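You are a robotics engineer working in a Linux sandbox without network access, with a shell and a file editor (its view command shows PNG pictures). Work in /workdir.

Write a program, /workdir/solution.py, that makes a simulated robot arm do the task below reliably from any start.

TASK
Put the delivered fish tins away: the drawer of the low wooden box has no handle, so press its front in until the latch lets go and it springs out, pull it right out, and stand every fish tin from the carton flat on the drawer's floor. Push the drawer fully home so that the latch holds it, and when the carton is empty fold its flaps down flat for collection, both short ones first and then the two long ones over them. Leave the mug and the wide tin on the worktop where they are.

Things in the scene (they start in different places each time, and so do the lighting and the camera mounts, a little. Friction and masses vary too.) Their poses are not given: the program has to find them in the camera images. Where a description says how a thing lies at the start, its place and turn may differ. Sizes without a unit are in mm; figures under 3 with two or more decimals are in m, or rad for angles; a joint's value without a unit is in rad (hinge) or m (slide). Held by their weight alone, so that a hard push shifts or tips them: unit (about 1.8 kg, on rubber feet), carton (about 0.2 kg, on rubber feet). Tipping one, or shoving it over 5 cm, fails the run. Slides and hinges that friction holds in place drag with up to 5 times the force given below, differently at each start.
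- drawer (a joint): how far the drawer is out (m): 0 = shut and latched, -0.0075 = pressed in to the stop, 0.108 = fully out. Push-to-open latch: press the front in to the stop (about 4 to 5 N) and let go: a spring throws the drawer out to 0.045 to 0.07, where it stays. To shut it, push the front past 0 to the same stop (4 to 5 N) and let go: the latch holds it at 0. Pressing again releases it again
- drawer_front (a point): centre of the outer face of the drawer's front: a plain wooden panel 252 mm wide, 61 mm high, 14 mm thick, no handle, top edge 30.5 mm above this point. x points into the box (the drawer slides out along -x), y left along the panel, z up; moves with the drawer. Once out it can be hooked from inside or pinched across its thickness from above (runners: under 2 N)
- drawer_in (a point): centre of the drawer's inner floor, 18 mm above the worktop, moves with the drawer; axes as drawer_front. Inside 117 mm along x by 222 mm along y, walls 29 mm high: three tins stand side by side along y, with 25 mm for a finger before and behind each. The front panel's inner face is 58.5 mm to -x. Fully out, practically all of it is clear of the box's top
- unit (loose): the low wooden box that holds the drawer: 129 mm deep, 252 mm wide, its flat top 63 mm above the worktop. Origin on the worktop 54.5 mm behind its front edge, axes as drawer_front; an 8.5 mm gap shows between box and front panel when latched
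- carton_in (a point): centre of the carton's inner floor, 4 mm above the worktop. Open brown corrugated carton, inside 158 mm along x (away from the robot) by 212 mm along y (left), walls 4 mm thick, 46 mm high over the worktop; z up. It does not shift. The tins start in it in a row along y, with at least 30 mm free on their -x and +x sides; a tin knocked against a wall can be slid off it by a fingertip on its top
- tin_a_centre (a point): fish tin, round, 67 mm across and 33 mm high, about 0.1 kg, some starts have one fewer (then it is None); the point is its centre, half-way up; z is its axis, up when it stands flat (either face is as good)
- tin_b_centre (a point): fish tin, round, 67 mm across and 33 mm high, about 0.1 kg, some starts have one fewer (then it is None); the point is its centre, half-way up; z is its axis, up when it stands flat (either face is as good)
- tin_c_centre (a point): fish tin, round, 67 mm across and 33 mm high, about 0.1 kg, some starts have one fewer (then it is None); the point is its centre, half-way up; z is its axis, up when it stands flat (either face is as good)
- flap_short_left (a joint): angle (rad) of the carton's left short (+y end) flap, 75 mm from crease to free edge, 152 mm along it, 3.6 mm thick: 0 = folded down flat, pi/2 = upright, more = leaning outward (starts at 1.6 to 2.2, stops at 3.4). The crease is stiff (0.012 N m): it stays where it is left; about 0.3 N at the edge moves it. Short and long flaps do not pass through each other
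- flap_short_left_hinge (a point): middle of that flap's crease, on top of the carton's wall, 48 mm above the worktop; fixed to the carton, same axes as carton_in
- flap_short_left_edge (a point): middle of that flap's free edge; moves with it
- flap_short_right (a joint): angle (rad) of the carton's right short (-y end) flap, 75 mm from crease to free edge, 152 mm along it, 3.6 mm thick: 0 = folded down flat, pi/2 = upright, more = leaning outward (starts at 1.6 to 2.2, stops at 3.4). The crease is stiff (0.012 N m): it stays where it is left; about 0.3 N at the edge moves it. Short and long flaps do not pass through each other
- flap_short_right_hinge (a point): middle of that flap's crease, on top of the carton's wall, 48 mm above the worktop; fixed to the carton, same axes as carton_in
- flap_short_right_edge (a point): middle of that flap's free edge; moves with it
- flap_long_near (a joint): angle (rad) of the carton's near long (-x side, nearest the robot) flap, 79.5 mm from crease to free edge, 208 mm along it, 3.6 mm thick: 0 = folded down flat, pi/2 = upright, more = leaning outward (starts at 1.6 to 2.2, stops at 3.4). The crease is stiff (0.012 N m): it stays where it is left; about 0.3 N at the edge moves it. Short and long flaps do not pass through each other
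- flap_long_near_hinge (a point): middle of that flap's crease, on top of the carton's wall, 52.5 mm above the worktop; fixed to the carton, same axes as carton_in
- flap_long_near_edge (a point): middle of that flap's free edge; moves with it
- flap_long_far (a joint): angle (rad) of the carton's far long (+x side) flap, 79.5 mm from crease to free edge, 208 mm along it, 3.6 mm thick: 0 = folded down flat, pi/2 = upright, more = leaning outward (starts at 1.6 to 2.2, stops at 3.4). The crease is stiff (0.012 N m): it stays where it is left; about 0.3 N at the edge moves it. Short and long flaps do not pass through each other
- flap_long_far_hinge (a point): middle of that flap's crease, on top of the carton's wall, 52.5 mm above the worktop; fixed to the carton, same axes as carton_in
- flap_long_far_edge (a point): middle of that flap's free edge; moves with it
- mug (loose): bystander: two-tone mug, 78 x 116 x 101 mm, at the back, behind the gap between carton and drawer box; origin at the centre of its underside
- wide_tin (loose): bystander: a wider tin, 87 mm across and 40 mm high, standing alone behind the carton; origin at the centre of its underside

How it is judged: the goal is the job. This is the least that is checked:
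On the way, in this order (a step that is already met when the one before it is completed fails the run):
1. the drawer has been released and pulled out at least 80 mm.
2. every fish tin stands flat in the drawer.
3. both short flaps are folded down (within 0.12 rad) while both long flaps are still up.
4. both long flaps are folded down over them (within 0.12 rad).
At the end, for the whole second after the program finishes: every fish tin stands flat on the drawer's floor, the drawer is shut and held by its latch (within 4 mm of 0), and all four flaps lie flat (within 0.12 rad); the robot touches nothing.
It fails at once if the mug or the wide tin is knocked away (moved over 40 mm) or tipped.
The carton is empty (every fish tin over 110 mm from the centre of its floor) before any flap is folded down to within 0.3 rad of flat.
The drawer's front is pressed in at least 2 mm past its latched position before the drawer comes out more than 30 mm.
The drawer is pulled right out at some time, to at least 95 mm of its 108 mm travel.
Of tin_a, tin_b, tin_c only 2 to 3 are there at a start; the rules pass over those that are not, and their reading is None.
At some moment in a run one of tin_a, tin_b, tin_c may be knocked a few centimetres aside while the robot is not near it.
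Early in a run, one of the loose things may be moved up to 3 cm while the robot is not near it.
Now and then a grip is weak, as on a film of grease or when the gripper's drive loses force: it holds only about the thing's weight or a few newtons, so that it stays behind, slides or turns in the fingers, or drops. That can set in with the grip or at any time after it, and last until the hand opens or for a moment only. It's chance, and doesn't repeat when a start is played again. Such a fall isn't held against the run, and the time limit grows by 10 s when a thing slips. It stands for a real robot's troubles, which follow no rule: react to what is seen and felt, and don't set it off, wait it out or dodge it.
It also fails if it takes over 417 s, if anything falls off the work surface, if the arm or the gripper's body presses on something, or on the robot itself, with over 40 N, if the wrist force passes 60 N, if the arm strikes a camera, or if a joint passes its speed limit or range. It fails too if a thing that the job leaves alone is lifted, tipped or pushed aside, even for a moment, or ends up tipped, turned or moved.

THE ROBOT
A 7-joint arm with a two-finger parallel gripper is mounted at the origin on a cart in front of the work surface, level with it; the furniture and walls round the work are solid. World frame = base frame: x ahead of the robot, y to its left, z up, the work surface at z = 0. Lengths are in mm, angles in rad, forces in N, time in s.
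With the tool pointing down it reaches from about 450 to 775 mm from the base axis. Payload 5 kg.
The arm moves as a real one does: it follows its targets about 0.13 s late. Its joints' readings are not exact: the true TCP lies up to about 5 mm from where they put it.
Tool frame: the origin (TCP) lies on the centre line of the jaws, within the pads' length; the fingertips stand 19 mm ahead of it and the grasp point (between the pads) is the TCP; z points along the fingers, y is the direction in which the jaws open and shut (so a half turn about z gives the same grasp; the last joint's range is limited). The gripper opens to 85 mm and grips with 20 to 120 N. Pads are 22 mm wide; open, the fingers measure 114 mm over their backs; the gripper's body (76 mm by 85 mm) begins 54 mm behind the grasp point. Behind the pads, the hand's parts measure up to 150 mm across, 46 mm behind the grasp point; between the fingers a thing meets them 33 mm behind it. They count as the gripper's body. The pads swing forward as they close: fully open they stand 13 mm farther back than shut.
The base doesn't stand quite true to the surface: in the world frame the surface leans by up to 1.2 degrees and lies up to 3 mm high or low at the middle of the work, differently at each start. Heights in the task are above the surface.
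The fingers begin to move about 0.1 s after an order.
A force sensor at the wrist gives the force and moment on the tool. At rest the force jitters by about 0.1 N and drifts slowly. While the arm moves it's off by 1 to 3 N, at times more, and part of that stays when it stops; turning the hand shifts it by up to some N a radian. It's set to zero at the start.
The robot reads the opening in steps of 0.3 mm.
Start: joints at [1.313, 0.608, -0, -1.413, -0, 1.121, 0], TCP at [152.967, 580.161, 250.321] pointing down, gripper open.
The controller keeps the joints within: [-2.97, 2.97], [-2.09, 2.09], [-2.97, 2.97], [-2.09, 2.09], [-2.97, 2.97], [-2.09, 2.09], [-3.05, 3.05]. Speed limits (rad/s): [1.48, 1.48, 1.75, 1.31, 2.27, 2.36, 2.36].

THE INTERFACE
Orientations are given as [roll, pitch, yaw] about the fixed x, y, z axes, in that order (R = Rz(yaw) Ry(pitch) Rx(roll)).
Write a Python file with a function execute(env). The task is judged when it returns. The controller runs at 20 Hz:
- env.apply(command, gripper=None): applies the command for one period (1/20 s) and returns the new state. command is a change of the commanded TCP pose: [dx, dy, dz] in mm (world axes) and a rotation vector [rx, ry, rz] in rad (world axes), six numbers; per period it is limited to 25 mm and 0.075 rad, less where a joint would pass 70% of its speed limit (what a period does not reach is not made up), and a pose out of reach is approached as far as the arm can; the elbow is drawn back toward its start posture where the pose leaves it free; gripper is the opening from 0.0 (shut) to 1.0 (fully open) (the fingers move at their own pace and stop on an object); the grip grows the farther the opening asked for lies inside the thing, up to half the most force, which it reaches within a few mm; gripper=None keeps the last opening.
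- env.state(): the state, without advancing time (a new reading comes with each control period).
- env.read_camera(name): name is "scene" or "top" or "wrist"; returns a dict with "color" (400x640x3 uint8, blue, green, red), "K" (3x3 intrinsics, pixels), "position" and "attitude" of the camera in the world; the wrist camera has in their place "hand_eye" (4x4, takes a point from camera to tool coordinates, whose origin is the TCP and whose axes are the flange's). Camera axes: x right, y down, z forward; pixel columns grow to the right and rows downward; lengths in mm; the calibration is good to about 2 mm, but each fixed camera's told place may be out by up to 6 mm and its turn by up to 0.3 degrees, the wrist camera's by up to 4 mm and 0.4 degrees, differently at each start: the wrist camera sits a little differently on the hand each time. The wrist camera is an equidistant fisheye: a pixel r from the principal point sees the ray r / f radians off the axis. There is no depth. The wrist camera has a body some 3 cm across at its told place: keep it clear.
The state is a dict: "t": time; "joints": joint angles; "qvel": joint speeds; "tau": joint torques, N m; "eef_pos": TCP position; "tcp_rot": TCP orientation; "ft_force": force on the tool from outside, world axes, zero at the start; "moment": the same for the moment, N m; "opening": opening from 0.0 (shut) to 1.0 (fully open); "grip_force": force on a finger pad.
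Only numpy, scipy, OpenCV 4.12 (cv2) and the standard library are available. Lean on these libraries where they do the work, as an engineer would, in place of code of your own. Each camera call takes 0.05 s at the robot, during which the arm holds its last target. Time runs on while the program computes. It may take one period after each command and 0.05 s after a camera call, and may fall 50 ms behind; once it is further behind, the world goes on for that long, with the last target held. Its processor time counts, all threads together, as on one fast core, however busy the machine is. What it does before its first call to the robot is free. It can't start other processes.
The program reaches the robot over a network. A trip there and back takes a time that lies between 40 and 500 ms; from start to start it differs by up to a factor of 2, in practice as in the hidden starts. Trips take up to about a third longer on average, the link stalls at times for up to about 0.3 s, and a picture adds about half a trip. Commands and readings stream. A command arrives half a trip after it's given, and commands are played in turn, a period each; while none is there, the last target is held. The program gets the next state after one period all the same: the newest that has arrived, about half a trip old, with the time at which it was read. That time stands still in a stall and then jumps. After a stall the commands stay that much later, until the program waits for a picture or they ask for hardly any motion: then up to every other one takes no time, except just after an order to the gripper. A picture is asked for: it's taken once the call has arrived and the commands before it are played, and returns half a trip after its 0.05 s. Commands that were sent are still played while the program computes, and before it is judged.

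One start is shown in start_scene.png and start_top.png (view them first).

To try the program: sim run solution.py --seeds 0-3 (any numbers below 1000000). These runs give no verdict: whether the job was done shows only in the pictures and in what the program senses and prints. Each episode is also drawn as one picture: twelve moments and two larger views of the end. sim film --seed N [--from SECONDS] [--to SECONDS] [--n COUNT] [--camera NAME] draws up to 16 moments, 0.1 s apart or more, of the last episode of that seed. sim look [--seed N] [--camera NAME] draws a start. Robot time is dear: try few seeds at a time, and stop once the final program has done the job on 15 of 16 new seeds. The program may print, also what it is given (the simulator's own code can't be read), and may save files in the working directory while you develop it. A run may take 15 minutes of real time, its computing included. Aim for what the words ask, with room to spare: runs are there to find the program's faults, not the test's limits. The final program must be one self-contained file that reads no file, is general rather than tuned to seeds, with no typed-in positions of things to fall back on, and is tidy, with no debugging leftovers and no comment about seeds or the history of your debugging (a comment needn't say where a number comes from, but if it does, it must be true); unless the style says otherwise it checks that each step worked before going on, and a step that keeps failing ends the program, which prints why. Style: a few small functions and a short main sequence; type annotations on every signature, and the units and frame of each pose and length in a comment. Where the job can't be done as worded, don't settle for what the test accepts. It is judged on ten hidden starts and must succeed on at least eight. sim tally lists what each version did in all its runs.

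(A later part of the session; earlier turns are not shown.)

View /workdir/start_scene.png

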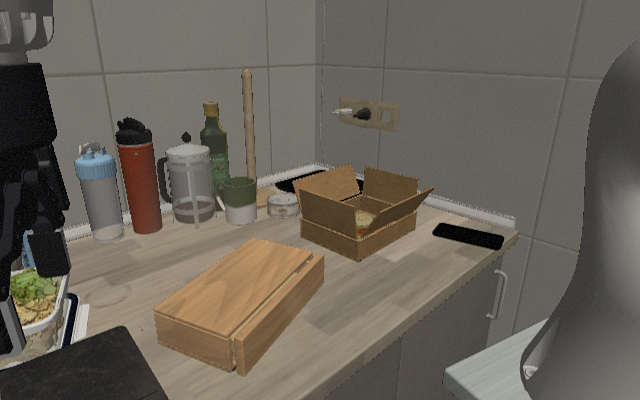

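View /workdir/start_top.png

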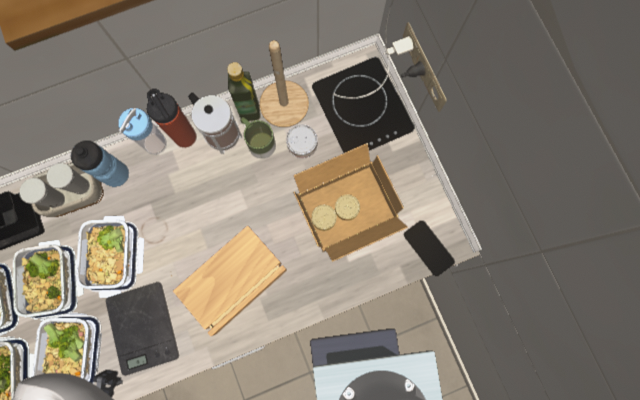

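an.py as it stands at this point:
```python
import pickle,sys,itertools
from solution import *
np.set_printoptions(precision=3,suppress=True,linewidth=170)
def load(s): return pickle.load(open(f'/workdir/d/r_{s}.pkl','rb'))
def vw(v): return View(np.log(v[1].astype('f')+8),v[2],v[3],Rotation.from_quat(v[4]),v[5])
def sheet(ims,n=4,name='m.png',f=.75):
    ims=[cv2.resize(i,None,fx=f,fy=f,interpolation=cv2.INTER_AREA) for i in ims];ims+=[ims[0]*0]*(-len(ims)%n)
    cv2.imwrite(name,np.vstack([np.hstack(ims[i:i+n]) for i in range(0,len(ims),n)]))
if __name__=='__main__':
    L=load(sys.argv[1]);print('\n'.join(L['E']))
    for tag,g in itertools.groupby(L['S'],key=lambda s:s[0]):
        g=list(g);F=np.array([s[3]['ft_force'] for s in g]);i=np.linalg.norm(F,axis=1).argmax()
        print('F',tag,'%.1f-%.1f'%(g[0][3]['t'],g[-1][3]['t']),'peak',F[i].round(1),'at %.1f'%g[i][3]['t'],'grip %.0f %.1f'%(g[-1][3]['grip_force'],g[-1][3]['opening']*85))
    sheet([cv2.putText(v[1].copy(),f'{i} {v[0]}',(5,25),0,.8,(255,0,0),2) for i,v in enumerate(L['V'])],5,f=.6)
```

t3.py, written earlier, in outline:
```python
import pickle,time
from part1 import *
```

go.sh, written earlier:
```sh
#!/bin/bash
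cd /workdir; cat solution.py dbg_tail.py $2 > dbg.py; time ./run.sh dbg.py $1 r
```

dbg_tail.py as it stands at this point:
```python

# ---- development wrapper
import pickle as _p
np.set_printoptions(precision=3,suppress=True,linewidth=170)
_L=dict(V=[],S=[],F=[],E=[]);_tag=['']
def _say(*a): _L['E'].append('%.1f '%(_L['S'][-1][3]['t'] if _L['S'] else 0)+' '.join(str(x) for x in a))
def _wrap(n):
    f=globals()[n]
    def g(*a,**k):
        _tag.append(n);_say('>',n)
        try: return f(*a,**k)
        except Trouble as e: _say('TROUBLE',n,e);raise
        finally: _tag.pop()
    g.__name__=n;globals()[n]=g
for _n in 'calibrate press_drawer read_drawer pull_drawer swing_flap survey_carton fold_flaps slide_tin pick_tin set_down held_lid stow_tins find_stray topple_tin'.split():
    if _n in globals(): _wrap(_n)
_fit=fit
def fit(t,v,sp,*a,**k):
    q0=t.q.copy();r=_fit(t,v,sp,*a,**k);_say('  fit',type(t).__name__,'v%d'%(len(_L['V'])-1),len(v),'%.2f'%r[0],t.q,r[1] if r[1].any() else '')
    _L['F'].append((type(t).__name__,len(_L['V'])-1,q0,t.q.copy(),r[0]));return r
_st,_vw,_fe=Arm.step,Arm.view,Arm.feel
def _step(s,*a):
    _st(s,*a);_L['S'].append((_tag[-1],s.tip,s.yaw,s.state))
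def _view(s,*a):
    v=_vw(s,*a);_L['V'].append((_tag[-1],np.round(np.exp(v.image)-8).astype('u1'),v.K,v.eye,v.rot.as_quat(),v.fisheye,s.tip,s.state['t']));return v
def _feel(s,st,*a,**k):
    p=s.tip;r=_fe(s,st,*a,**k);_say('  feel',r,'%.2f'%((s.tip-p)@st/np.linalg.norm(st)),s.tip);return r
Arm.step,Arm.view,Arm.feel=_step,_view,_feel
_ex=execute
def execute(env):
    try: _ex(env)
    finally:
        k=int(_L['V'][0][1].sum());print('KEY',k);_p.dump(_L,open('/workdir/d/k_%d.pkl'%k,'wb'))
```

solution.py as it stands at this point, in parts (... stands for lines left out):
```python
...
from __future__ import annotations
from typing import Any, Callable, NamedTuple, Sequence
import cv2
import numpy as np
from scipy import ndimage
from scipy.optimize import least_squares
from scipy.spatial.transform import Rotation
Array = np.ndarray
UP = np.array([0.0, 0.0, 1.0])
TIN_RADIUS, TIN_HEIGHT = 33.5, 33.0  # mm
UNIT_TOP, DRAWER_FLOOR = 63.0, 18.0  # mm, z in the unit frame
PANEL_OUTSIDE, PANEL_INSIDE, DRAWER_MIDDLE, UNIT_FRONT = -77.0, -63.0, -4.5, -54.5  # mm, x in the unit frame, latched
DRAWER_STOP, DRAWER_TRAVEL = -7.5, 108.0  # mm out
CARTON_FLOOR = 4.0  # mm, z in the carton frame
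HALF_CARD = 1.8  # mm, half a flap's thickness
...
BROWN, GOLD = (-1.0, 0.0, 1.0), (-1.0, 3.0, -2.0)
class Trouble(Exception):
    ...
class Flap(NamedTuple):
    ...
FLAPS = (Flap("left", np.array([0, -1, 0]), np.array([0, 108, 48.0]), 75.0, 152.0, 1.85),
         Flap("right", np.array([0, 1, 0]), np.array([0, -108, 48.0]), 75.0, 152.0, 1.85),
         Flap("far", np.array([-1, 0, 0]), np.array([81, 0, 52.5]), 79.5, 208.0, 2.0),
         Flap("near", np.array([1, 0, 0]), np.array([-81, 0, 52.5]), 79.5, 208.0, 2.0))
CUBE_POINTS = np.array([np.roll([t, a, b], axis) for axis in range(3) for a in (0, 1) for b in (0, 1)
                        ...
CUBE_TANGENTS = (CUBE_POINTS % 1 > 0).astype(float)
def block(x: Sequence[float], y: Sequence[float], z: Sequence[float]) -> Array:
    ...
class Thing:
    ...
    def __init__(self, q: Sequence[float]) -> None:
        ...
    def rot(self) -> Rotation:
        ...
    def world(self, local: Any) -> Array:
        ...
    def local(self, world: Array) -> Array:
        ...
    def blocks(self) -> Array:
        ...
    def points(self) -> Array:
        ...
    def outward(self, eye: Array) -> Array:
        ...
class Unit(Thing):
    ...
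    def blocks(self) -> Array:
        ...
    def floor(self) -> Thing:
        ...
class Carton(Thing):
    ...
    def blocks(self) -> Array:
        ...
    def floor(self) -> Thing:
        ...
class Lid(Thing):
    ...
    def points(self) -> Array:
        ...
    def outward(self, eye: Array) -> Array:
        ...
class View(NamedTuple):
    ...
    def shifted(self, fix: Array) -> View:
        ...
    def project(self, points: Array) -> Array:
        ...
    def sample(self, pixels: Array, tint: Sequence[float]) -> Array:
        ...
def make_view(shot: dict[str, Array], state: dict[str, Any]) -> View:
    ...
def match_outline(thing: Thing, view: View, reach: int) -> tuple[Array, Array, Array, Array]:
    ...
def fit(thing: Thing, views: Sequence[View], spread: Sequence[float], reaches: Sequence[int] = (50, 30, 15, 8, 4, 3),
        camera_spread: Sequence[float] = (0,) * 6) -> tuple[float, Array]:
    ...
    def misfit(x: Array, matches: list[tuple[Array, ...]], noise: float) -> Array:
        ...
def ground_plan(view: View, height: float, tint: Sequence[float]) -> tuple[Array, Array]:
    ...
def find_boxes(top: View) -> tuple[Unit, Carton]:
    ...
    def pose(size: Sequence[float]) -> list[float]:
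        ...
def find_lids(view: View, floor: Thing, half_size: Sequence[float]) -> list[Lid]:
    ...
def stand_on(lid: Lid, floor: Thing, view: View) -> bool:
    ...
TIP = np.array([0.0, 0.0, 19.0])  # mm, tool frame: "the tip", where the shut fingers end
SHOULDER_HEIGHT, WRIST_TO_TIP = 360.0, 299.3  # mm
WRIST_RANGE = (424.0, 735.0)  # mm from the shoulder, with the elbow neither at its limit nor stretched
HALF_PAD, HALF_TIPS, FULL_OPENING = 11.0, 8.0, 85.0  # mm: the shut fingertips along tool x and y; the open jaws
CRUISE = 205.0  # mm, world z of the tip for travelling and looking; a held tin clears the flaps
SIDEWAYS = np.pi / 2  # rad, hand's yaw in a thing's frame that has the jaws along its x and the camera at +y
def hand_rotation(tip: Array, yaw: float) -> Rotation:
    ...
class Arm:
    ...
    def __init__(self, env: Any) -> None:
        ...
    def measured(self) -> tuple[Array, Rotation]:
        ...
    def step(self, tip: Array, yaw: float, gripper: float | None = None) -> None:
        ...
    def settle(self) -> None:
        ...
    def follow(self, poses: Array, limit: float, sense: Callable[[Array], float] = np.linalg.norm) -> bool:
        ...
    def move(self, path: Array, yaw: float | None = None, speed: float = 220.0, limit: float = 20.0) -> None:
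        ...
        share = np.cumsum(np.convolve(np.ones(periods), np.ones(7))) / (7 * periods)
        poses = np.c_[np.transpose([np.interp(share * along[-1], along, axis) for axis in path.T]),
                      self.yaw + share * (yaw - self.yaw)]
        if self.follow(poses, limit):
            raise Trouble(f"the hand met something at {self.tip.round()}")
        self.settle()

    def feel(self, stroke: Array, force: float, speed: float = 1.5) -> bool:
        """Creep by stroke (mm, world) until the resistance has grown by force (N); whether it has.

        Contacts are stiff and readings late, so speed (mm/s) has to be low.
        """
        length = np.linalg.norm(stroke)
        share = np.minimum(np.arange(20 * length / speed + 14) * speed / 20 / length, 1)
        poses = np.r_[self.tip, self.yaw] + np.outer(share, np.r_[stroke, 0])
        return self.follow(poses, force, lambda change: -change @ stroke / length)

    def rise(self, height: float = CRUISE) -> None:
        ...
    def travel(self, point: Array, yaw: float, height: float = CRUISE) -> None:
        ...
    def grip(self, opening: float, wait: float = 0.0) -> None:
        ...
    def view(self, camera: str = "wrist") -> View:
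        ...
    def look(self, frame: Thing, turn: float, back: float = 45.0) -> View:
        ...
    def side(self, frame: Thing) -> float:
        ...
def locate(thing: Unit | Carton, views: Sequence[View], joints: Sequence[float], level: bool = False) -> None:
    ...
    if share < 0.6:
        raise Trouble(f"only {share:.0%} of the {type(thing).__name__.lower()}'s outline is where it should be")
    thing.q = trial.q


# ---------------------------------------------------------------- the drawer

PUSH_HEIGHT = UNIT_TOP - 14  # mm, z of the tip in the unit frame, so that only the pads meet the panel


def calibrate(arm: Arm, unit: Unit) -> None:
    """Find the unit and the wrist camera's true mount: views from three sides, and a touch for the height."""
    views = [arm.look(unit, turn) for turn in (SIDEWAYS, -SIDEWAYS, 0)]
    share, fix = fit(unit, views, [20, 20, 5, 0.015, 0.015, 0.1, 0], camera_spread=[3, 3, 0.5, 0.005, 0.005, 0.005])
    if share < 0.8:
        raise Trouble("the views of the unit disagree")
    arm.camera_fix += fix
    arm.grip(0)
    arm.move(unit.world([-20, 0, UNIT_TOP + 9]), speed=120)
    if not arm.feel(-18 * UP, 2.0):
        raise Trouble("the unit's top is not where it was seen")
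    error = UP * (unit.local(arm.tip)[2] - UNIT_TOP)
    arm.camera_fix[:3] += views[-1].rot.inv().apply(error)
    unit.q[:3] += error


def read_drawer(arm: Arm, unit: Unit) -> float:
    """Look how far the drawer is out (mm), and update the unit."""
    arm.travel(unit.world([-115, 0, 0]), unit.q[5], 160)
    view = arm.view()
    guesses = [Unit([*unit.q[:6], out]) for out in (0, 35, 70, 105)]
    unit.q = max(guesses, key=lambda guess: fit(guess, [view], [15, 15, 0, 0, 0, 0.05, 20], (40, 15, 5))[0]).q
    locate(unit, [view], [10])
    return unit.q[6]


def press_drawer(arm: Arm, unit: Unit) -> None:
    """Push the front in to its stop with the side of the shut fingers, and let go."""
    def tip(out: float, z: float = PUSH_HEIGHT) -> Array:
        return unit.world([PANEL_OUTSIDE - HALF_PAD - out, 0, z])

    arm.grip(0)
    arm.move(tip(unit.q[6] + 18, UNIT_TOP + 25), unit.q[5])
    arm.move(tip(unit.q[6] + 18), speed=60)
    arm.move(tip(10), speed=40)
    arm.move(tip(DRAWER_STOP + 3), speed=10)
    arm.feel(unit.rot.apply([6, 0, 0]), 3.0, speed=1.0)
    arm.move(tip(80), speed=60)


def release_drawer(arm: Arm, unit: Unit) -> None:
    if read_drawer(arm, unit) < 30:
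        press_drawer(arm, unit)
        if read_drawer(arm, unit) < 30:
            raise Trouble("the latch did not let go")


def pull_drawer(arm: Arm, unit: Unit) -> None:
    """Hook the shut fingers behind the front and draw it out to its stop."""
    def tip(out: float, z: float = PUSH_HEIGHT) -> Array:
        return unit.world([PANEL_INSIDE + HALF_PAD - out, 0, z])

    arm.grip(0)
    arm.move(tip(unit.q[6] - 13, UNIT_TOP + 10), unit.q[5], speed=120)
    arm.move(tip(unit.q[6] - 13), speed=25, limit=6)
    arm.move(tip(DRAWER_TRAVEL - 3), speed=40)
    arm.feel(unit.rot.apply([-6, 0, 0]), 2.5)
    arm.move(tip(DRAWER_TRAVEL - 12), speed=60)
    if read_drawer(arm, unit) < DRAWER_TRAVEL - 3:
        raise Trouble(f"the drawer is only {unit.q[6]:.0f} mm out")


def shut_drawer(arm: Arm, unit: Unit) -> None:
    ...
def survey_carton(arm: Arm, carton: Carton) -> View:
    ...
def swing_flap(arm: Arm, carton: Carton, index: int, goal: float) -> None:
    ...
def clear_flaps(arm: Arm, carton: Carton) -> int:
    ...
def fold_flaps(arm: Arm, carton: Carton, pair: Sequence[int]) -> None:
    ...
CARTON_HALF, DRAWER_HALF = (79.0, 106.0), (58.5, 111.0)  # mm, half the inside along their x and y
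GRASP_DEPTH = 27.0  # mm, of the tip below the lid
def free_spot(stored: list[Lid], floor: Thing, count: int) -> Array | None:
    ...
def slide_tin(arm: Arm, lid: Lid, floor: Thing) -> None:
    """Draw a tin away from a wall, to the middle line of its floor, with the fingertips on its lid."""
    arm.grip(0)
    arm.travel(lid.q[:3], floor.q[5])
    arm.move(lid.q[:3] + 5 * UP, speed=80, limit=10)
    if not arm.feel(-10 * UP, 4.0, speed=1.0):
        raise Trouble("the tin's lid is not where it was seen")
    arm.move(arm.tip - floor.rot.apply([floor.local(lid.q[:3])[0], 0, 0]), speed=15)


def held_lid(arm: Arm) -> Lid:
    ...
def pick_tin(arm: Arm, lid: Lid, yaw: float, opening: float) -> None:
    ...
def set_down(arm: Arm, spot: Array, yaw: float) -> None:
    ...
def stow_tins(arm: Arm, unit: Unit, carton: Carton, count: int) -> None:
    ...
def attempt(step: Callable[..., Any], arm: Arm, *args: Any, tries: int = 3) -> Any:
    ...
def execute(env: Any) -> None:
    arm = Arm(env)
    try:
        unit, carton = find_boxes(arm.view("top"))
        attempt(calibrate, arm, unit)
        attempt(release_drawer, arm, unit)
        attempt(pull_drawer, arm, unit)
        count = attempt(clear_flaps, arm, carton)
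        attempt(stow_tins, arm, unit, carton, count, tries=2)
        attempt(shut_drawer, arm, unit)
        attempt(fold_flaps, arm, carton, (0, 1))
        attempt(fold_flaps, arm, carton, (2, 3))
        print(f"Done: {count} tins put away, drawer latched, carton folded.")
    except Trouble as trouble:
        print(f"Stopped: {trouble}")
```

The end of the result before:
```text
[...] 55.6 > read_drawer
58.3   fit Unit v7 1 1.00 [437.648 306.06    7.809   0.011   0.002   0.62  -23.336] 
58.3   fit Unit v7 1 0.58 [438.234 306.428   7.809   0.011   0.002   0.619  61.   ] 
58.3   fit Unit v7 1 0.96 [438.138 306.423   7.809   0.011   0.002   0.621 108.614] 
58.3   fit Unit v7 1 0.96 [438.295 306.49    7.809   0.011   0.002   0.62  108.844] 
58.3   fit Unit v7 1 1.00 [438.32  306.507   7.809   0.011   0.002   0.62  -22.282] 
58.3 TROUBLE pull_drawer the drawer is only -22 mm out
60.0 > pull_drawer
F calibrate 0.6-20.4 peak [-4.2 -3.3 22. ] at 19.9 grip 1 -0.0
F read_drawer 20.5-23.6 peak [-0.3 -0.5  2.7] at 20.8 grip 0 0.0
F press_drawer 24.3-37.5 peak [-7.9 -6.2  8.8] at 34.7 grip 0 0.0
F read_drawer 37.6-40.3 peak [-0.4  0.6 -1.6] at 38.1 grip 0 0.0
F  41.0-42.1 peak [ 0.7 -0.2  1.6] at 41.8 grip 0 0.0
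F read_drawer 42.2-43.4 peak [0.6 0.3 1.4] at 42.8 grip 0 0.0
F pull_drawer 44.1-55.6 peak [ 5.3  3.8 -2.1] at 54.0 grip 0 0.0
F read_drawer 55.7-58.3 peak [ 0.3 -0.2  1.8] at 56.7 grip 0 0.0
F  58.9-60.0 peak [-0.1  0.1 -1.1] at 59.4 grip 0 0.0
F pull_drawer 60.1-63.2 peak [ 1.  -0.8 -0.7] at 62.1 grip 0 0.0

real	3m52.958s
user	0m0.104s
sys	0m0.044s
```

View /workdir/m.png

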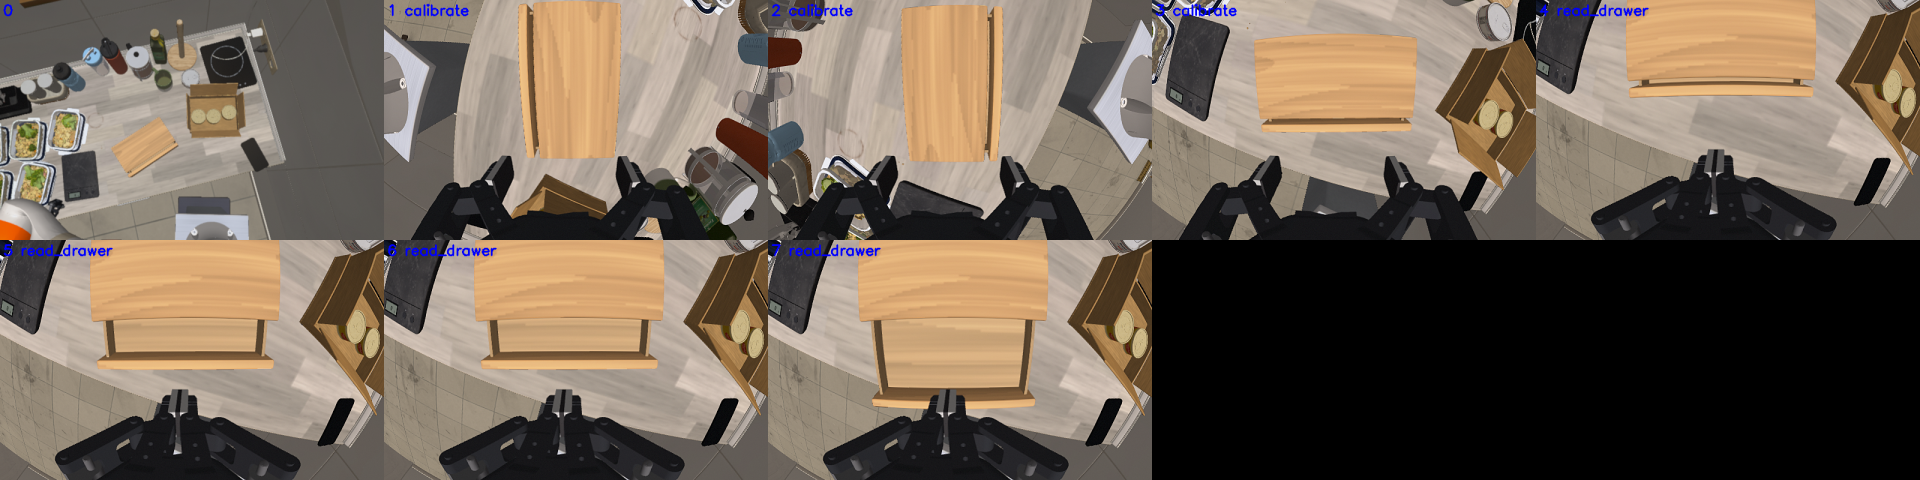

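```bash
cd /workdir; python3 - <<'E'
s=open('solution.py').read()
a=s.index("    guesses = [Unit(");b=s.index("def press_drawer")
s=s[:a]+'''    guesses = [Unit([*unit.q[:6], out]) for out in (0, 35, 70, 105)]
    shares = [fit(guess, [view], [15, 15, 0, 0, 0, 0.05, 20])[0] * (DRAWER_STOP - 3 < guess.q[6] < DRAWER_TRAVEL + 4)
              for guess in guesses]
    if max(shares) < 0.8:
        raise Trouble("cannot see how far the drawer is out")
    unit.q = guesses[np.argmax(shares)].q
    return unit.q[6]


'''+s[b:]
s=s.replace("unit.world([-115, 0, 0]), unit.q[5], 160)","unit.world([-105, 0, 0]), unit.q[5], 180)")
a=s.index("def release_drawer");b=s.index("def pull_drawer")
s=s[:a]+s[b:]
s=s.replace('''    if read_drawer(arm, unit) < DRAWER_TRAVEL - 3:
''','''

def open_drawer(arm: Arm, unit: Unit) -> None:
    """Release the latch, if it holds, and pull the drawer right out."""
    if read_drawer(arm, unit) < HOOK_ROOM:
        press_drawer(arm, unit)
        if read_drawer(arm, unit) < HOOK_ROOM:
            raise Trouble("the latch did not let go")
    pull_drawer(arm, unit)
    if read_drawer(arm, unit) < DRAWER_TRAVEL - 3:
''')
s=s.replace("meet the panel\n","meet the panel\nHOOK_ROOM = 33.0  # mm out, from where the fingers fit behind the panel\n")
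s=s.replace("""        attempt(release_drawer, arm, unit)
        attempt(pull_drawer, arm, unit)
""","        attempt(open_drawer, arm, unit)\n")
s=s.replace("speed: float = 1.5) -> bool","speed: float = 1.0) -> bool").replace(", speed=1.0)",")").replace("UNIT_TOP + 9]","UNIT_TOP + 7]").replace("-18 * UP","-14 * UP")
open('solution.py','w').write(s)
s=open('dbg_tail.py').read()
s=s.replace("    try: _ex(env)","    import time;t0=time.time()\n    try: _ex(env)").replace("print('KEY',k)","print('KEY',k,'wall',round(time.time()-t0))")
open('dbg_tail.py','w').write(s)
E
./go.sh 6; python3 an.py 6
```

View /workdir/m.png

```text
seed 6: ran (128.19 s, 1.18 s of it while the program computed)
  peaks (forces smoothed over 0.04 s; joint_speed as a share of its limit): {'wrist_N': 21.59, 'joint_speed': 0.5}
  printed:
    stow_tins: the hand met something at [605. -68.  16.]
    stow_tins: the hand met something at [588.   7.  16.]
    Stopped: stow_tins failed 2 times
    KEY 87049421 wall 559
seed 6 drawn, picture: /workdir/pics/film_22_6.png
1 run
0.0   fit Unit v0 1 1.00 [437.706 301.782   0.      0.      0.      0.617   0.   ] 
0.0   fit Unit v0 1 1.00 [437.923 301.87    0.      0.      0.      0.615   0.   ] 
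0.0   fit Carton v0 1 0.46 [598.329  -0.933   0.      0.      0.      0.043   1.9     1.9     1.9     1.9  ] 
0.0   fit Carton v0 1 0.99 [597.023  -2.693   0.      0.      0.      0.054   1.736   1.787   1.963   2.048] 
0.0 > calibrate
10.6   fit Unit v3 3 0.96 [437.921 305.943   7.456   0.011   0.002   0.619   0.   ] [-1.959 -0.276  0.076  0.004  0.003  0.001]
21.2   feel True 6.61 [422.172 293.803  70.877]
21.2 > read_drawer
24.4   fit Unit v4 1 1.00 [438.519 306.531   7.845   0.011   0.002   0.62    0.76 ] 
24.4   fit Unit v4 1 0.98 [438.682 306.623   7.845   0.011   0.002   0.62    0.934] 
24.4   fit Unit v4 1 0.55 [438.531 306.564   7.845   0.011   0.002   0.62  124.089] 
24.4   fit Unit v4 1 0.32 [419.646 293.091   7.845   0.011   0.002   0.619 106.634] 
24.4 > press_drawer
36.1   feel True 2.77 [373.228 259.196  56.914]
38.4 > read_drawer
41.4   fit Unit v5 1 1.00 [441.365 308.625   7.845   0.011   0.002   0.62  -18.866] 
41.4   fit Unit v5 1 1.00 [438.345 306.451   7.845   0.011   0.002   0.619  46.203] 
41.4   fit Unit v5 1 1.00 [438.46  306.531   7.845   0.011   0.002   0.619  46.349] 
41.4   fit Unit v5 1 0.45 [438.422 306.466   7.845   0.011   0.002   0.62  119.021] 
41.4 > pull_drawer
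54.2   feel True 4.17 [307.443 212.579  57.144]
55.4 > read_drawer
58.3   fit Unit v6 1 1.00 [441.035 308.339   7.845   0.011   0.002   0.619 -19.203] 
58.3   fit Unit v6 1 0.84 [438.347 306.419   7.845   0.011   0.002   0.621  96.223] 
58.3   fit Unit v6 1 0.95 [438.314 306.404   7.845   0.011   0.002   0.619 108.673] 
58.3   fit Unit v6 1 0.96 [438.353 306.43    7.845   0.011   0.002   0.619 108.734] 
58.3 > survey_carton
67.0   fit Carton v8 2 0.93 [596.63    1.302   4.946   0.003   0.012   0.055   1.755   1.813   1.982   2.064] 
67.0 > swing_flap
71.9 > swing_flap
78.1 > swing_flap
83.9 > survey_carton
91.4   fit Carton v10 2 0.86 [597.285   0.927   5.651   0.002   0.008   0.055   2.048   2.047   2.194   2.062] 
91.4   fit Lid v10 1 0.95 [584.201  73.13   43.277   0.002   0.008   0.055] 
91.4   fit Lid v10 1 0.96 [588.227   6.807  43.523   0.002   0.008   0.055] 
91.4   fit Lid v10 1 0.81 [605.626 -68.085  44.167   0.002   0.008   0.055] 
91.4 > stow_tins
95.0   fit Unit v11 1 1.00 [439.07  306.749   7.845   0.011   0.002   0.621 108.803] 
98.4   fit Carton v12 1 0.86 [597.046   1.186   5.651   0.002   0.008   0.055   2.054   2.044   2.194   2.062] 
98.4   fit Lid v12 1 0.98 [584.095  73.228  43.655   0.002   0.008   0.055] 
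98.4   fit Lid v12 1 0.95 [587.982   7.071  44.01    0.002   0.008   0.055] 
98.4   fit Lid v12 1 0.81 [605.563 -67.786  43.823   0.002   0.008   0.055] 
98.4   fit Lid v12 1 0.83 [605.523 -68.207  42.487   0.002   0.008   0.055] 
98.4 > pick_tin
107.7 TROUBLE pick_tin the hand met something at [605. -68.  16.]
107.7 TROUBLE stow_tins the hand met something at [605. -68.  16.]
109.6 > stow_tins
112.6   fit Unit v13 1 0.96 [438.826 306.642   7.845   0.011   0.002   0.621 108.949] 
116.0   fit Carton v14 1 0.84 [596.935   1.292   5.651   0.002   0.008   0.055   2.058   2.019   2.193   2.062] 
116.0   fit Lid v14 1 0.93 [583.889  73.522  43.556   0.002   0.008   0.055] 
116.0   fit Lid v14 1 0.96 [587.865   7.262  43.589   0.002   0.008   0.055] 
116.0   fit Lid v14 1 0.32 [598.73  -94.886  58.15    0.002   0.008   0.055] 
116.0   fit Lid v14 1 0.96 [587.847   7.174  42.734   0.002   0.008   0.055] 
116.0 > pick_tin
124.7 TROUBLE pick_tin the hand met something at [588.   7.  16.]
124.7 TROUBLE stow_tins the hand met something at [588.   7.  16.]
F calibrate 0.6-21.2 peak [-2.5 -2.1 14.6] at 20.8 grip 1 -0.0
F read_drawer 21.3-24.4 peak [ 0.  -0.8  1.7] at 21.3 grip 0 0.0
F press_drawer 25.1-38.4 peak [-8.1 -6.2  8.1] at 35.6 grip 0 0.0
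F read_drawer 38.5-41.4 peak [ 0.1  0.5 -1.9] at 39.0 grip 0 0.0
F pull_drawer 42.1-55.4 peak [ 4.4  3.  -2.1] at 53.8 grip 0 0.0
F read_drawer 55.4-58.3 peak [ 0.4 -0.2  1.9] at 56.6 grip 0 0.0
F survey_carton 59.1-67.0 peak [-0.7 -2.1 -0.6] at 66.2 grip 0 0.0
F swing_flap 67.7-83.9 peak [ 0.2 -3.5  0. ] at 74.7 grip 0 -0.0
F survey_carton 83.9-91.4 peak [ 0.3 -2.4 -2. ] at 84.5 grip 0 0.0
F stow_tins 92.2-98.4 peak [ 0.2  1.7 -1.7] at 93.1 grip 0 0.0
F pick_tin 99.4-107.7 peak [-7.4  1.3 21. ] at 105.6 grip 9 65.3
F  107.8-109.6 peak [-0.8 -0.7 -2.3] at 108.4 grip 66 63.6
F stow_tins 109.7-116.0 peak [-1.4  0.6 -1.8] at 114.5 grip 66 63.6
F pick_tin 116.8-124.7 peak [-11.3   0.9  39.8] at 122.6 grip 66 63.6
F  124.8-126.6 peak [-0.9 -0.4 -3.5] at 125.4 grip 66 63.6

real	9m39.382s
user	0m0.149s
sys	0m0.048s
```

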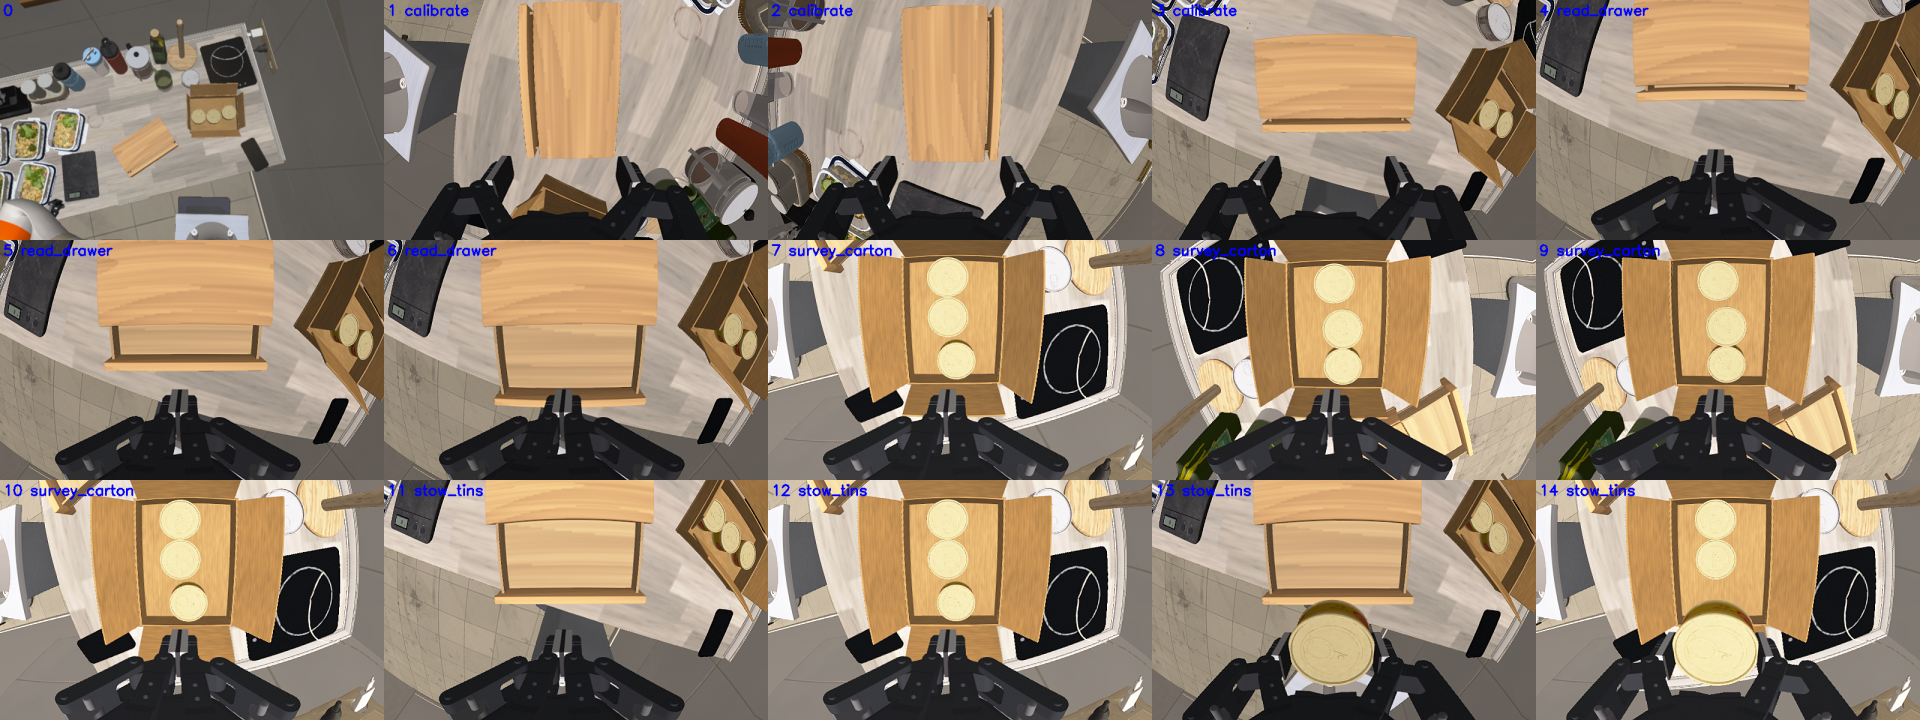

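```bash
cd /workdir; cat > t5.py <<'E'
from an import *
from t3 import draw
L=load(6)
for s in L['S']:
    if 103.9<s[3]['t']<108.6 and round(s[3]['t']*20)%2==0: print('%.2f'%s[3]['t'],s[1][2].round(1),(s[3]['eef_pos'][2]-19).round(1),s[3]['ft_force'].round(1),round(s[3]['grip_force'],1),round(s[3]['opening']*85,1))
ims=[]
for tint in (GOLD,(-.7,2.6,-1.4),(-.3,2,-1.),(0,2,-1.4)):
  Lid.tint=tint
  for i in (13,14):
    v=vw(L['V'][i]);tip=L['V'][i][6];l=Lid([*(tip-27*UP),0,0,0]);print(tint,fit(l,[v],[5,5,8,.15,.15,0],(25,15,8,4,3))[0],l.q[:3]-tip,l.q[3:]);ims.append(draw(v,l)[350:,400:900])
  c=Carton([597.046,1.186,5.651,.002,.008,.055,2,2,2,2])
  for i in (9,12): print([(l.q[:3].round(1).tolist(),round(fit(l,[vw(L['V'][i])],[1]*6,())[0],2)) for l in find_lids(vw(L['V'][i]),c.floor(),CARTON_HALF)])
sheet(ims,4,f=1)
E
python3 t5.py
```

View /workdir/m.png

```text
103.92 19.9 39.9 [-0.2  0.   0.1] 0.0 78.0
103.97 18.6 38.2 [-0.8  0.5 -0.1] 0.0 78.0
104.03 17.6 36.7 [-0.9  0.6  0.1] 0.0 78.0
104.08 16.7 35.2 [-1.   0.4  0.4] 0.0 78.0
104.12 16.1 34.0 [-0.7  0.1  0.1] 0.0 78.0
104.17 15.7 32.3 [-0.1  0.2  0.1] 0.0 78.0
104.22 15.5 30.9 [-0.2  0.3  0.2] 0.0 78.0
104.28 15.5 29.4 [ 0.1  0.3 -0.6] 0.0 78.0
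104.33 15.5 28.0 [-0.4  0.   0.5] 0.0 78.0
104.42 15.5 25.0 [-0.2  0.5  0.6] 0.0 78.0
104.47 15.5 23.6 [-0.3  0.4 -0.2] 0.0 78.0
104.53 15.5 22.1 [-0.3 -0.1 -0.1] 0.0 78.0
104.58 15.5 20.7 [-0.3 -0.1 -0.3] 0.0 78.0
104.62 15.5 19.4 [-0.7  0.5  0.1] 0.0 78.0
104.72 15.5 17.5 [-0.7  0.3 -0.1] 0.0 78.0
104.82 15.5 16.2 [-0.6  0.4  0.1] 0.0 78.0
104.88 15.5 15.8 [-0.7  0.4  0.1] 0.0 78.0
104.92 15.5 15.6 [-0.5  0.1  0.2] 0.0 78.0
104.97 15.5 15.5 [-0.6  0.4  0.1] 0.0 78.0
105.03 15.5 15.5 [-0.4  0.5 -0.2] 0.0 78.0
105.12 15.5 15.5 [-0.6  0.5  0.3] 0.0 78.0
105.17 15.5 15.5 [-0.6  0.5  0.1] 0.0 78.0
105.22 15.5 15.5 [-0.4  0.6  0. ] 0.0 78.0
105.28 15.5 15.5 [-0.6  0.5 -0. ] 0.0 78.0
105.32 15.5 15.5 [-0.6  0.5  0.3] 0.0 78.0
105.42 15.5 15.5 [-0.4  0.5  0.2] 0.0 78.0
105.47 15.5 15.5 [-0.5  0.6 -0.1] 0.0 73.3
105.53 15.5 15.5 [-0.6  0.3  0.1] 0.0 66.5
105.58 15.5 16.0 [-7.4  1.3 21. ] 60.9 63.9
105.62 15.5 16.0 [-6.6  1.  20.7] 61.0 63.9
105.67 15.5 16.0 [-6.6  1.  20.8] 61.0 63.9
105.72 15.5 16.0 [-6.6  1.2 20.7] 61.0 63.9
105.78 15.5 16.0 [-6.7  1.1 20.8] 61.0 63.9
105.83 15.5 16.0 [-6.7  1.  20.7] 61.0 63.9
105.88 15.5 16.0 [-6.7  1.1 20.7] 61.0 63.9
105.92 15.5 16.0 [-6.6  0.9 20.6] 61.0 63.9
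105.97 15.5 16.0 [-6.6  0.9 20.5] 61.0 63.9
106.02 15.5 16.0 [-6.6  1.  20.8] 61.0 63.9
106.12 15.5 16.0 [-6.8  1.1 20.7] 61.0 63.9
106.22 15.5 16.0 [-6.7  1.  20.8] 61.0 63.9
106.28 15.8 16.0 [-6.7  1.  20.7] 61.0 63.9
106.33 16.3 16.0 [-6.7  1.  20.8] 61.0 63.9
106.38 17.1 16.0 [-6.6  1.1 20.8] 61.0 63.9
106.42 18.2 16.0 [-6.7  1.1 20.6] 61.0 63.9
106.47 19.5 16.0 [-6.7  0.9 20.9] 61.0 63.9
106.53 21.1 16.0 [-6.6  0.9 20.7] 61.0 63.9
106.58 23.0 16.0 [-6.7  1.  20.6] 61.0 63.9
106.62 24.9 16.0 [-6.7  1.  20.5] 61.0 63.9
106.67 26.5 16.0 [-6.1  0.7 17.4] 61.4 63.9
106.72 27.8 16.1 [-4.1  0.8  8.8] 63.5 63.9
106.78 28.9 16.4 [-0.4  0.4 -1. ] 65.9 63.9
106.82 24.7 16.8 [-0.2  0.  -0.8] 65.9 63.9
106.88 20.5 17.8 [-0.3  0.  -1.7] 65.9 63.9
106.92 16.4 19.0 [-0.2 -0.4 -1.5] 65.9 63.9
106.97 16.4 20.4 [-0.4  0.5 -1.6] 65.9 63.9
107.03 16.4 22.1 [-0.7  0.1 -1.5] 65.9 63.9
107.08 16.4 23.8 [-1.1  0.1 -1.2] 65.9 63.9
107.12 16.4 25.2 [-0.7  0.5 -0.6] 65.9 63.9
107.22 16.4 26.9 [-0.2  0.2  1.3] 65.9 63.9
107.33 16.4 22.0 [-0.3  0.5 -1.1] 65.9 63.9
107.42 16.4 17.6 [-0.3  0.2 -1.6] 65.9 63.9
107.47 16.4 16.9 [-0.4  0.2 -0.9] 65.9 63.9
107.53 16.4 16.6 [-0.6  0.1 -1.1] 65.9 63.9
107.58 16.4 16.4 [-0.9  0.  -1.1] 65.9 63.9
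107.62 16.4 16.4 [-1.9  0.4  2.9] 66.1 63.9
107.67 16.4 16.4 [-0.7 -0.1 -0.4] 21.7 64.7
107.72 16.4 16.4 [-0.7  0.  -0.2] 8.7 65.3
107.83 20.8 16.3 [-0.7  0.1 -0.1] 6.2 65.3
107.88 25.3 16.3 [-0.9  0.1 -0.2] 6.1 65.3
107.92 31.3 16.3 [-0.8  0.1 -0.2] 6.1 65.3
107.97 38.8 16.3 [-0.8  0.  -0.3] 6.1 65.3
108.03 47.8 16.3 [-0.9  0.  -0. ] 6.1 65.3
108.08 58.3 16.3 [-0.8  0.2 -0.1] 6.1 65.3
108.12 68.8 16.3 [-0.6  0.  -0.7] 6.1 65.3
108.17 79.2 16.7 [-0.5  0.5 -1.4] 5.9 65.3
108.22 89.7 18.0 [ 0.3  0.1 -1.5] 65.9 63.6
108.28 100.2 20.3 [-0.1 -0.1 -2.5] 65.9 63.6
108.33 110.7 24.1 [-0.1  0.2 -2.1] 65.9 63.6
108.38 121.2 29.3 [ 0.2 -0.3 -2.2] 65.9 63.6
108.42 131.6 36.0 [-0.8 -0.7 -2.3] 65.9 63.6
108.47 142.1 44.1 [-1.1 -0.6 -1.8] 65.9 63.6
108.52 152.6 51.8 [-0.2 -0.1 -1.6] 65.9 63.6
108.58 163.1 63.4 [-0.8 -0.6 -0.8] 65.9 63.6
(-1.0, 3.0, -2.0) 0.3389830508474576 [ -6.058  -2.063 -15.602] [ 0.103 -0.017  0.   ]
(-1.0, 3.0, -2.0) 0.3333333333333333 [ -1.357  -4.768 -10.188] [-0.004  0.058  0.   ]
[([584.3, 71.2, 47.0], 0.89), ([588.3, 6.8, 43.3], 0.86), ([605.8, -68.7, 42.4], 1.0)]
[([584.1, 73.2, 43.7], 0.98), ([588.0, 7.1, 44.1], 0.95), ([605.6, -67.7, 43.9], 0.81)]
(-0.7, 2.6, -1.4) 0.40350877192982454 [ -6.656  -2.889 -20.108] [ 0.101 -0.093  0.   ]
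(-0.7, 2.6, -1.4) 0.31666666666666665 [-0.824 -3.064 -0.481] [-0.203  0.041  0.   ]
[([584.3, 72.8, 44.1], 0.91), ([588.3, 6.8, 42.6], 0.93), ([605.8, -68.8, 42.3], 1.0)]
[([584.0, 73.4, 42.9], 0.93), ([587.9, 7.0, 43.3], 0.96), ([605.5, -67.9, 43.7], 0.85)]
(-0.3, 2, -1.0) 0.3050847457627119 [ -1.582  -1.66  -17.969] [0.163 0.135 0.   ]
(-0.3, 2, -1.0) 0.8 [-0.104 -0.454 22.214] [0.067 0.023 0.   ]
[([584.3, 72.9, 44.1], 1.0), ([588.2, 6.9, 42.8], 0.93), ([605.8, -68.8, 42.2], 0.98)]
[([584.0, 73.4, 43.0], 0.93), ([587.9, 6.9, 42.9], 0.96), ([605.5, -68.3, 43.1], 1.0)]
(0, 2, -1.4) 0.27586206896551724 [ -3.484  -1.202 -18.962] [0.176 0.231 0.   ]
(0, 2, -1.4) 0.4642857142857143 [-2.839 -2.263 -2.241] [0.426 0.188 0.   ]
[([584.3, 72.7, 44.4], 1.0), ([588.2, 6.9, 42.9], 0.93), ([605.8, -68.8, 42.1], 1.0)]
[([584.1, 73.3, 43.4], 0.98), ([587.9, 6.9, 42.7], 0.96), ([605.5, -68.0, 43.7], 1.0)]
```

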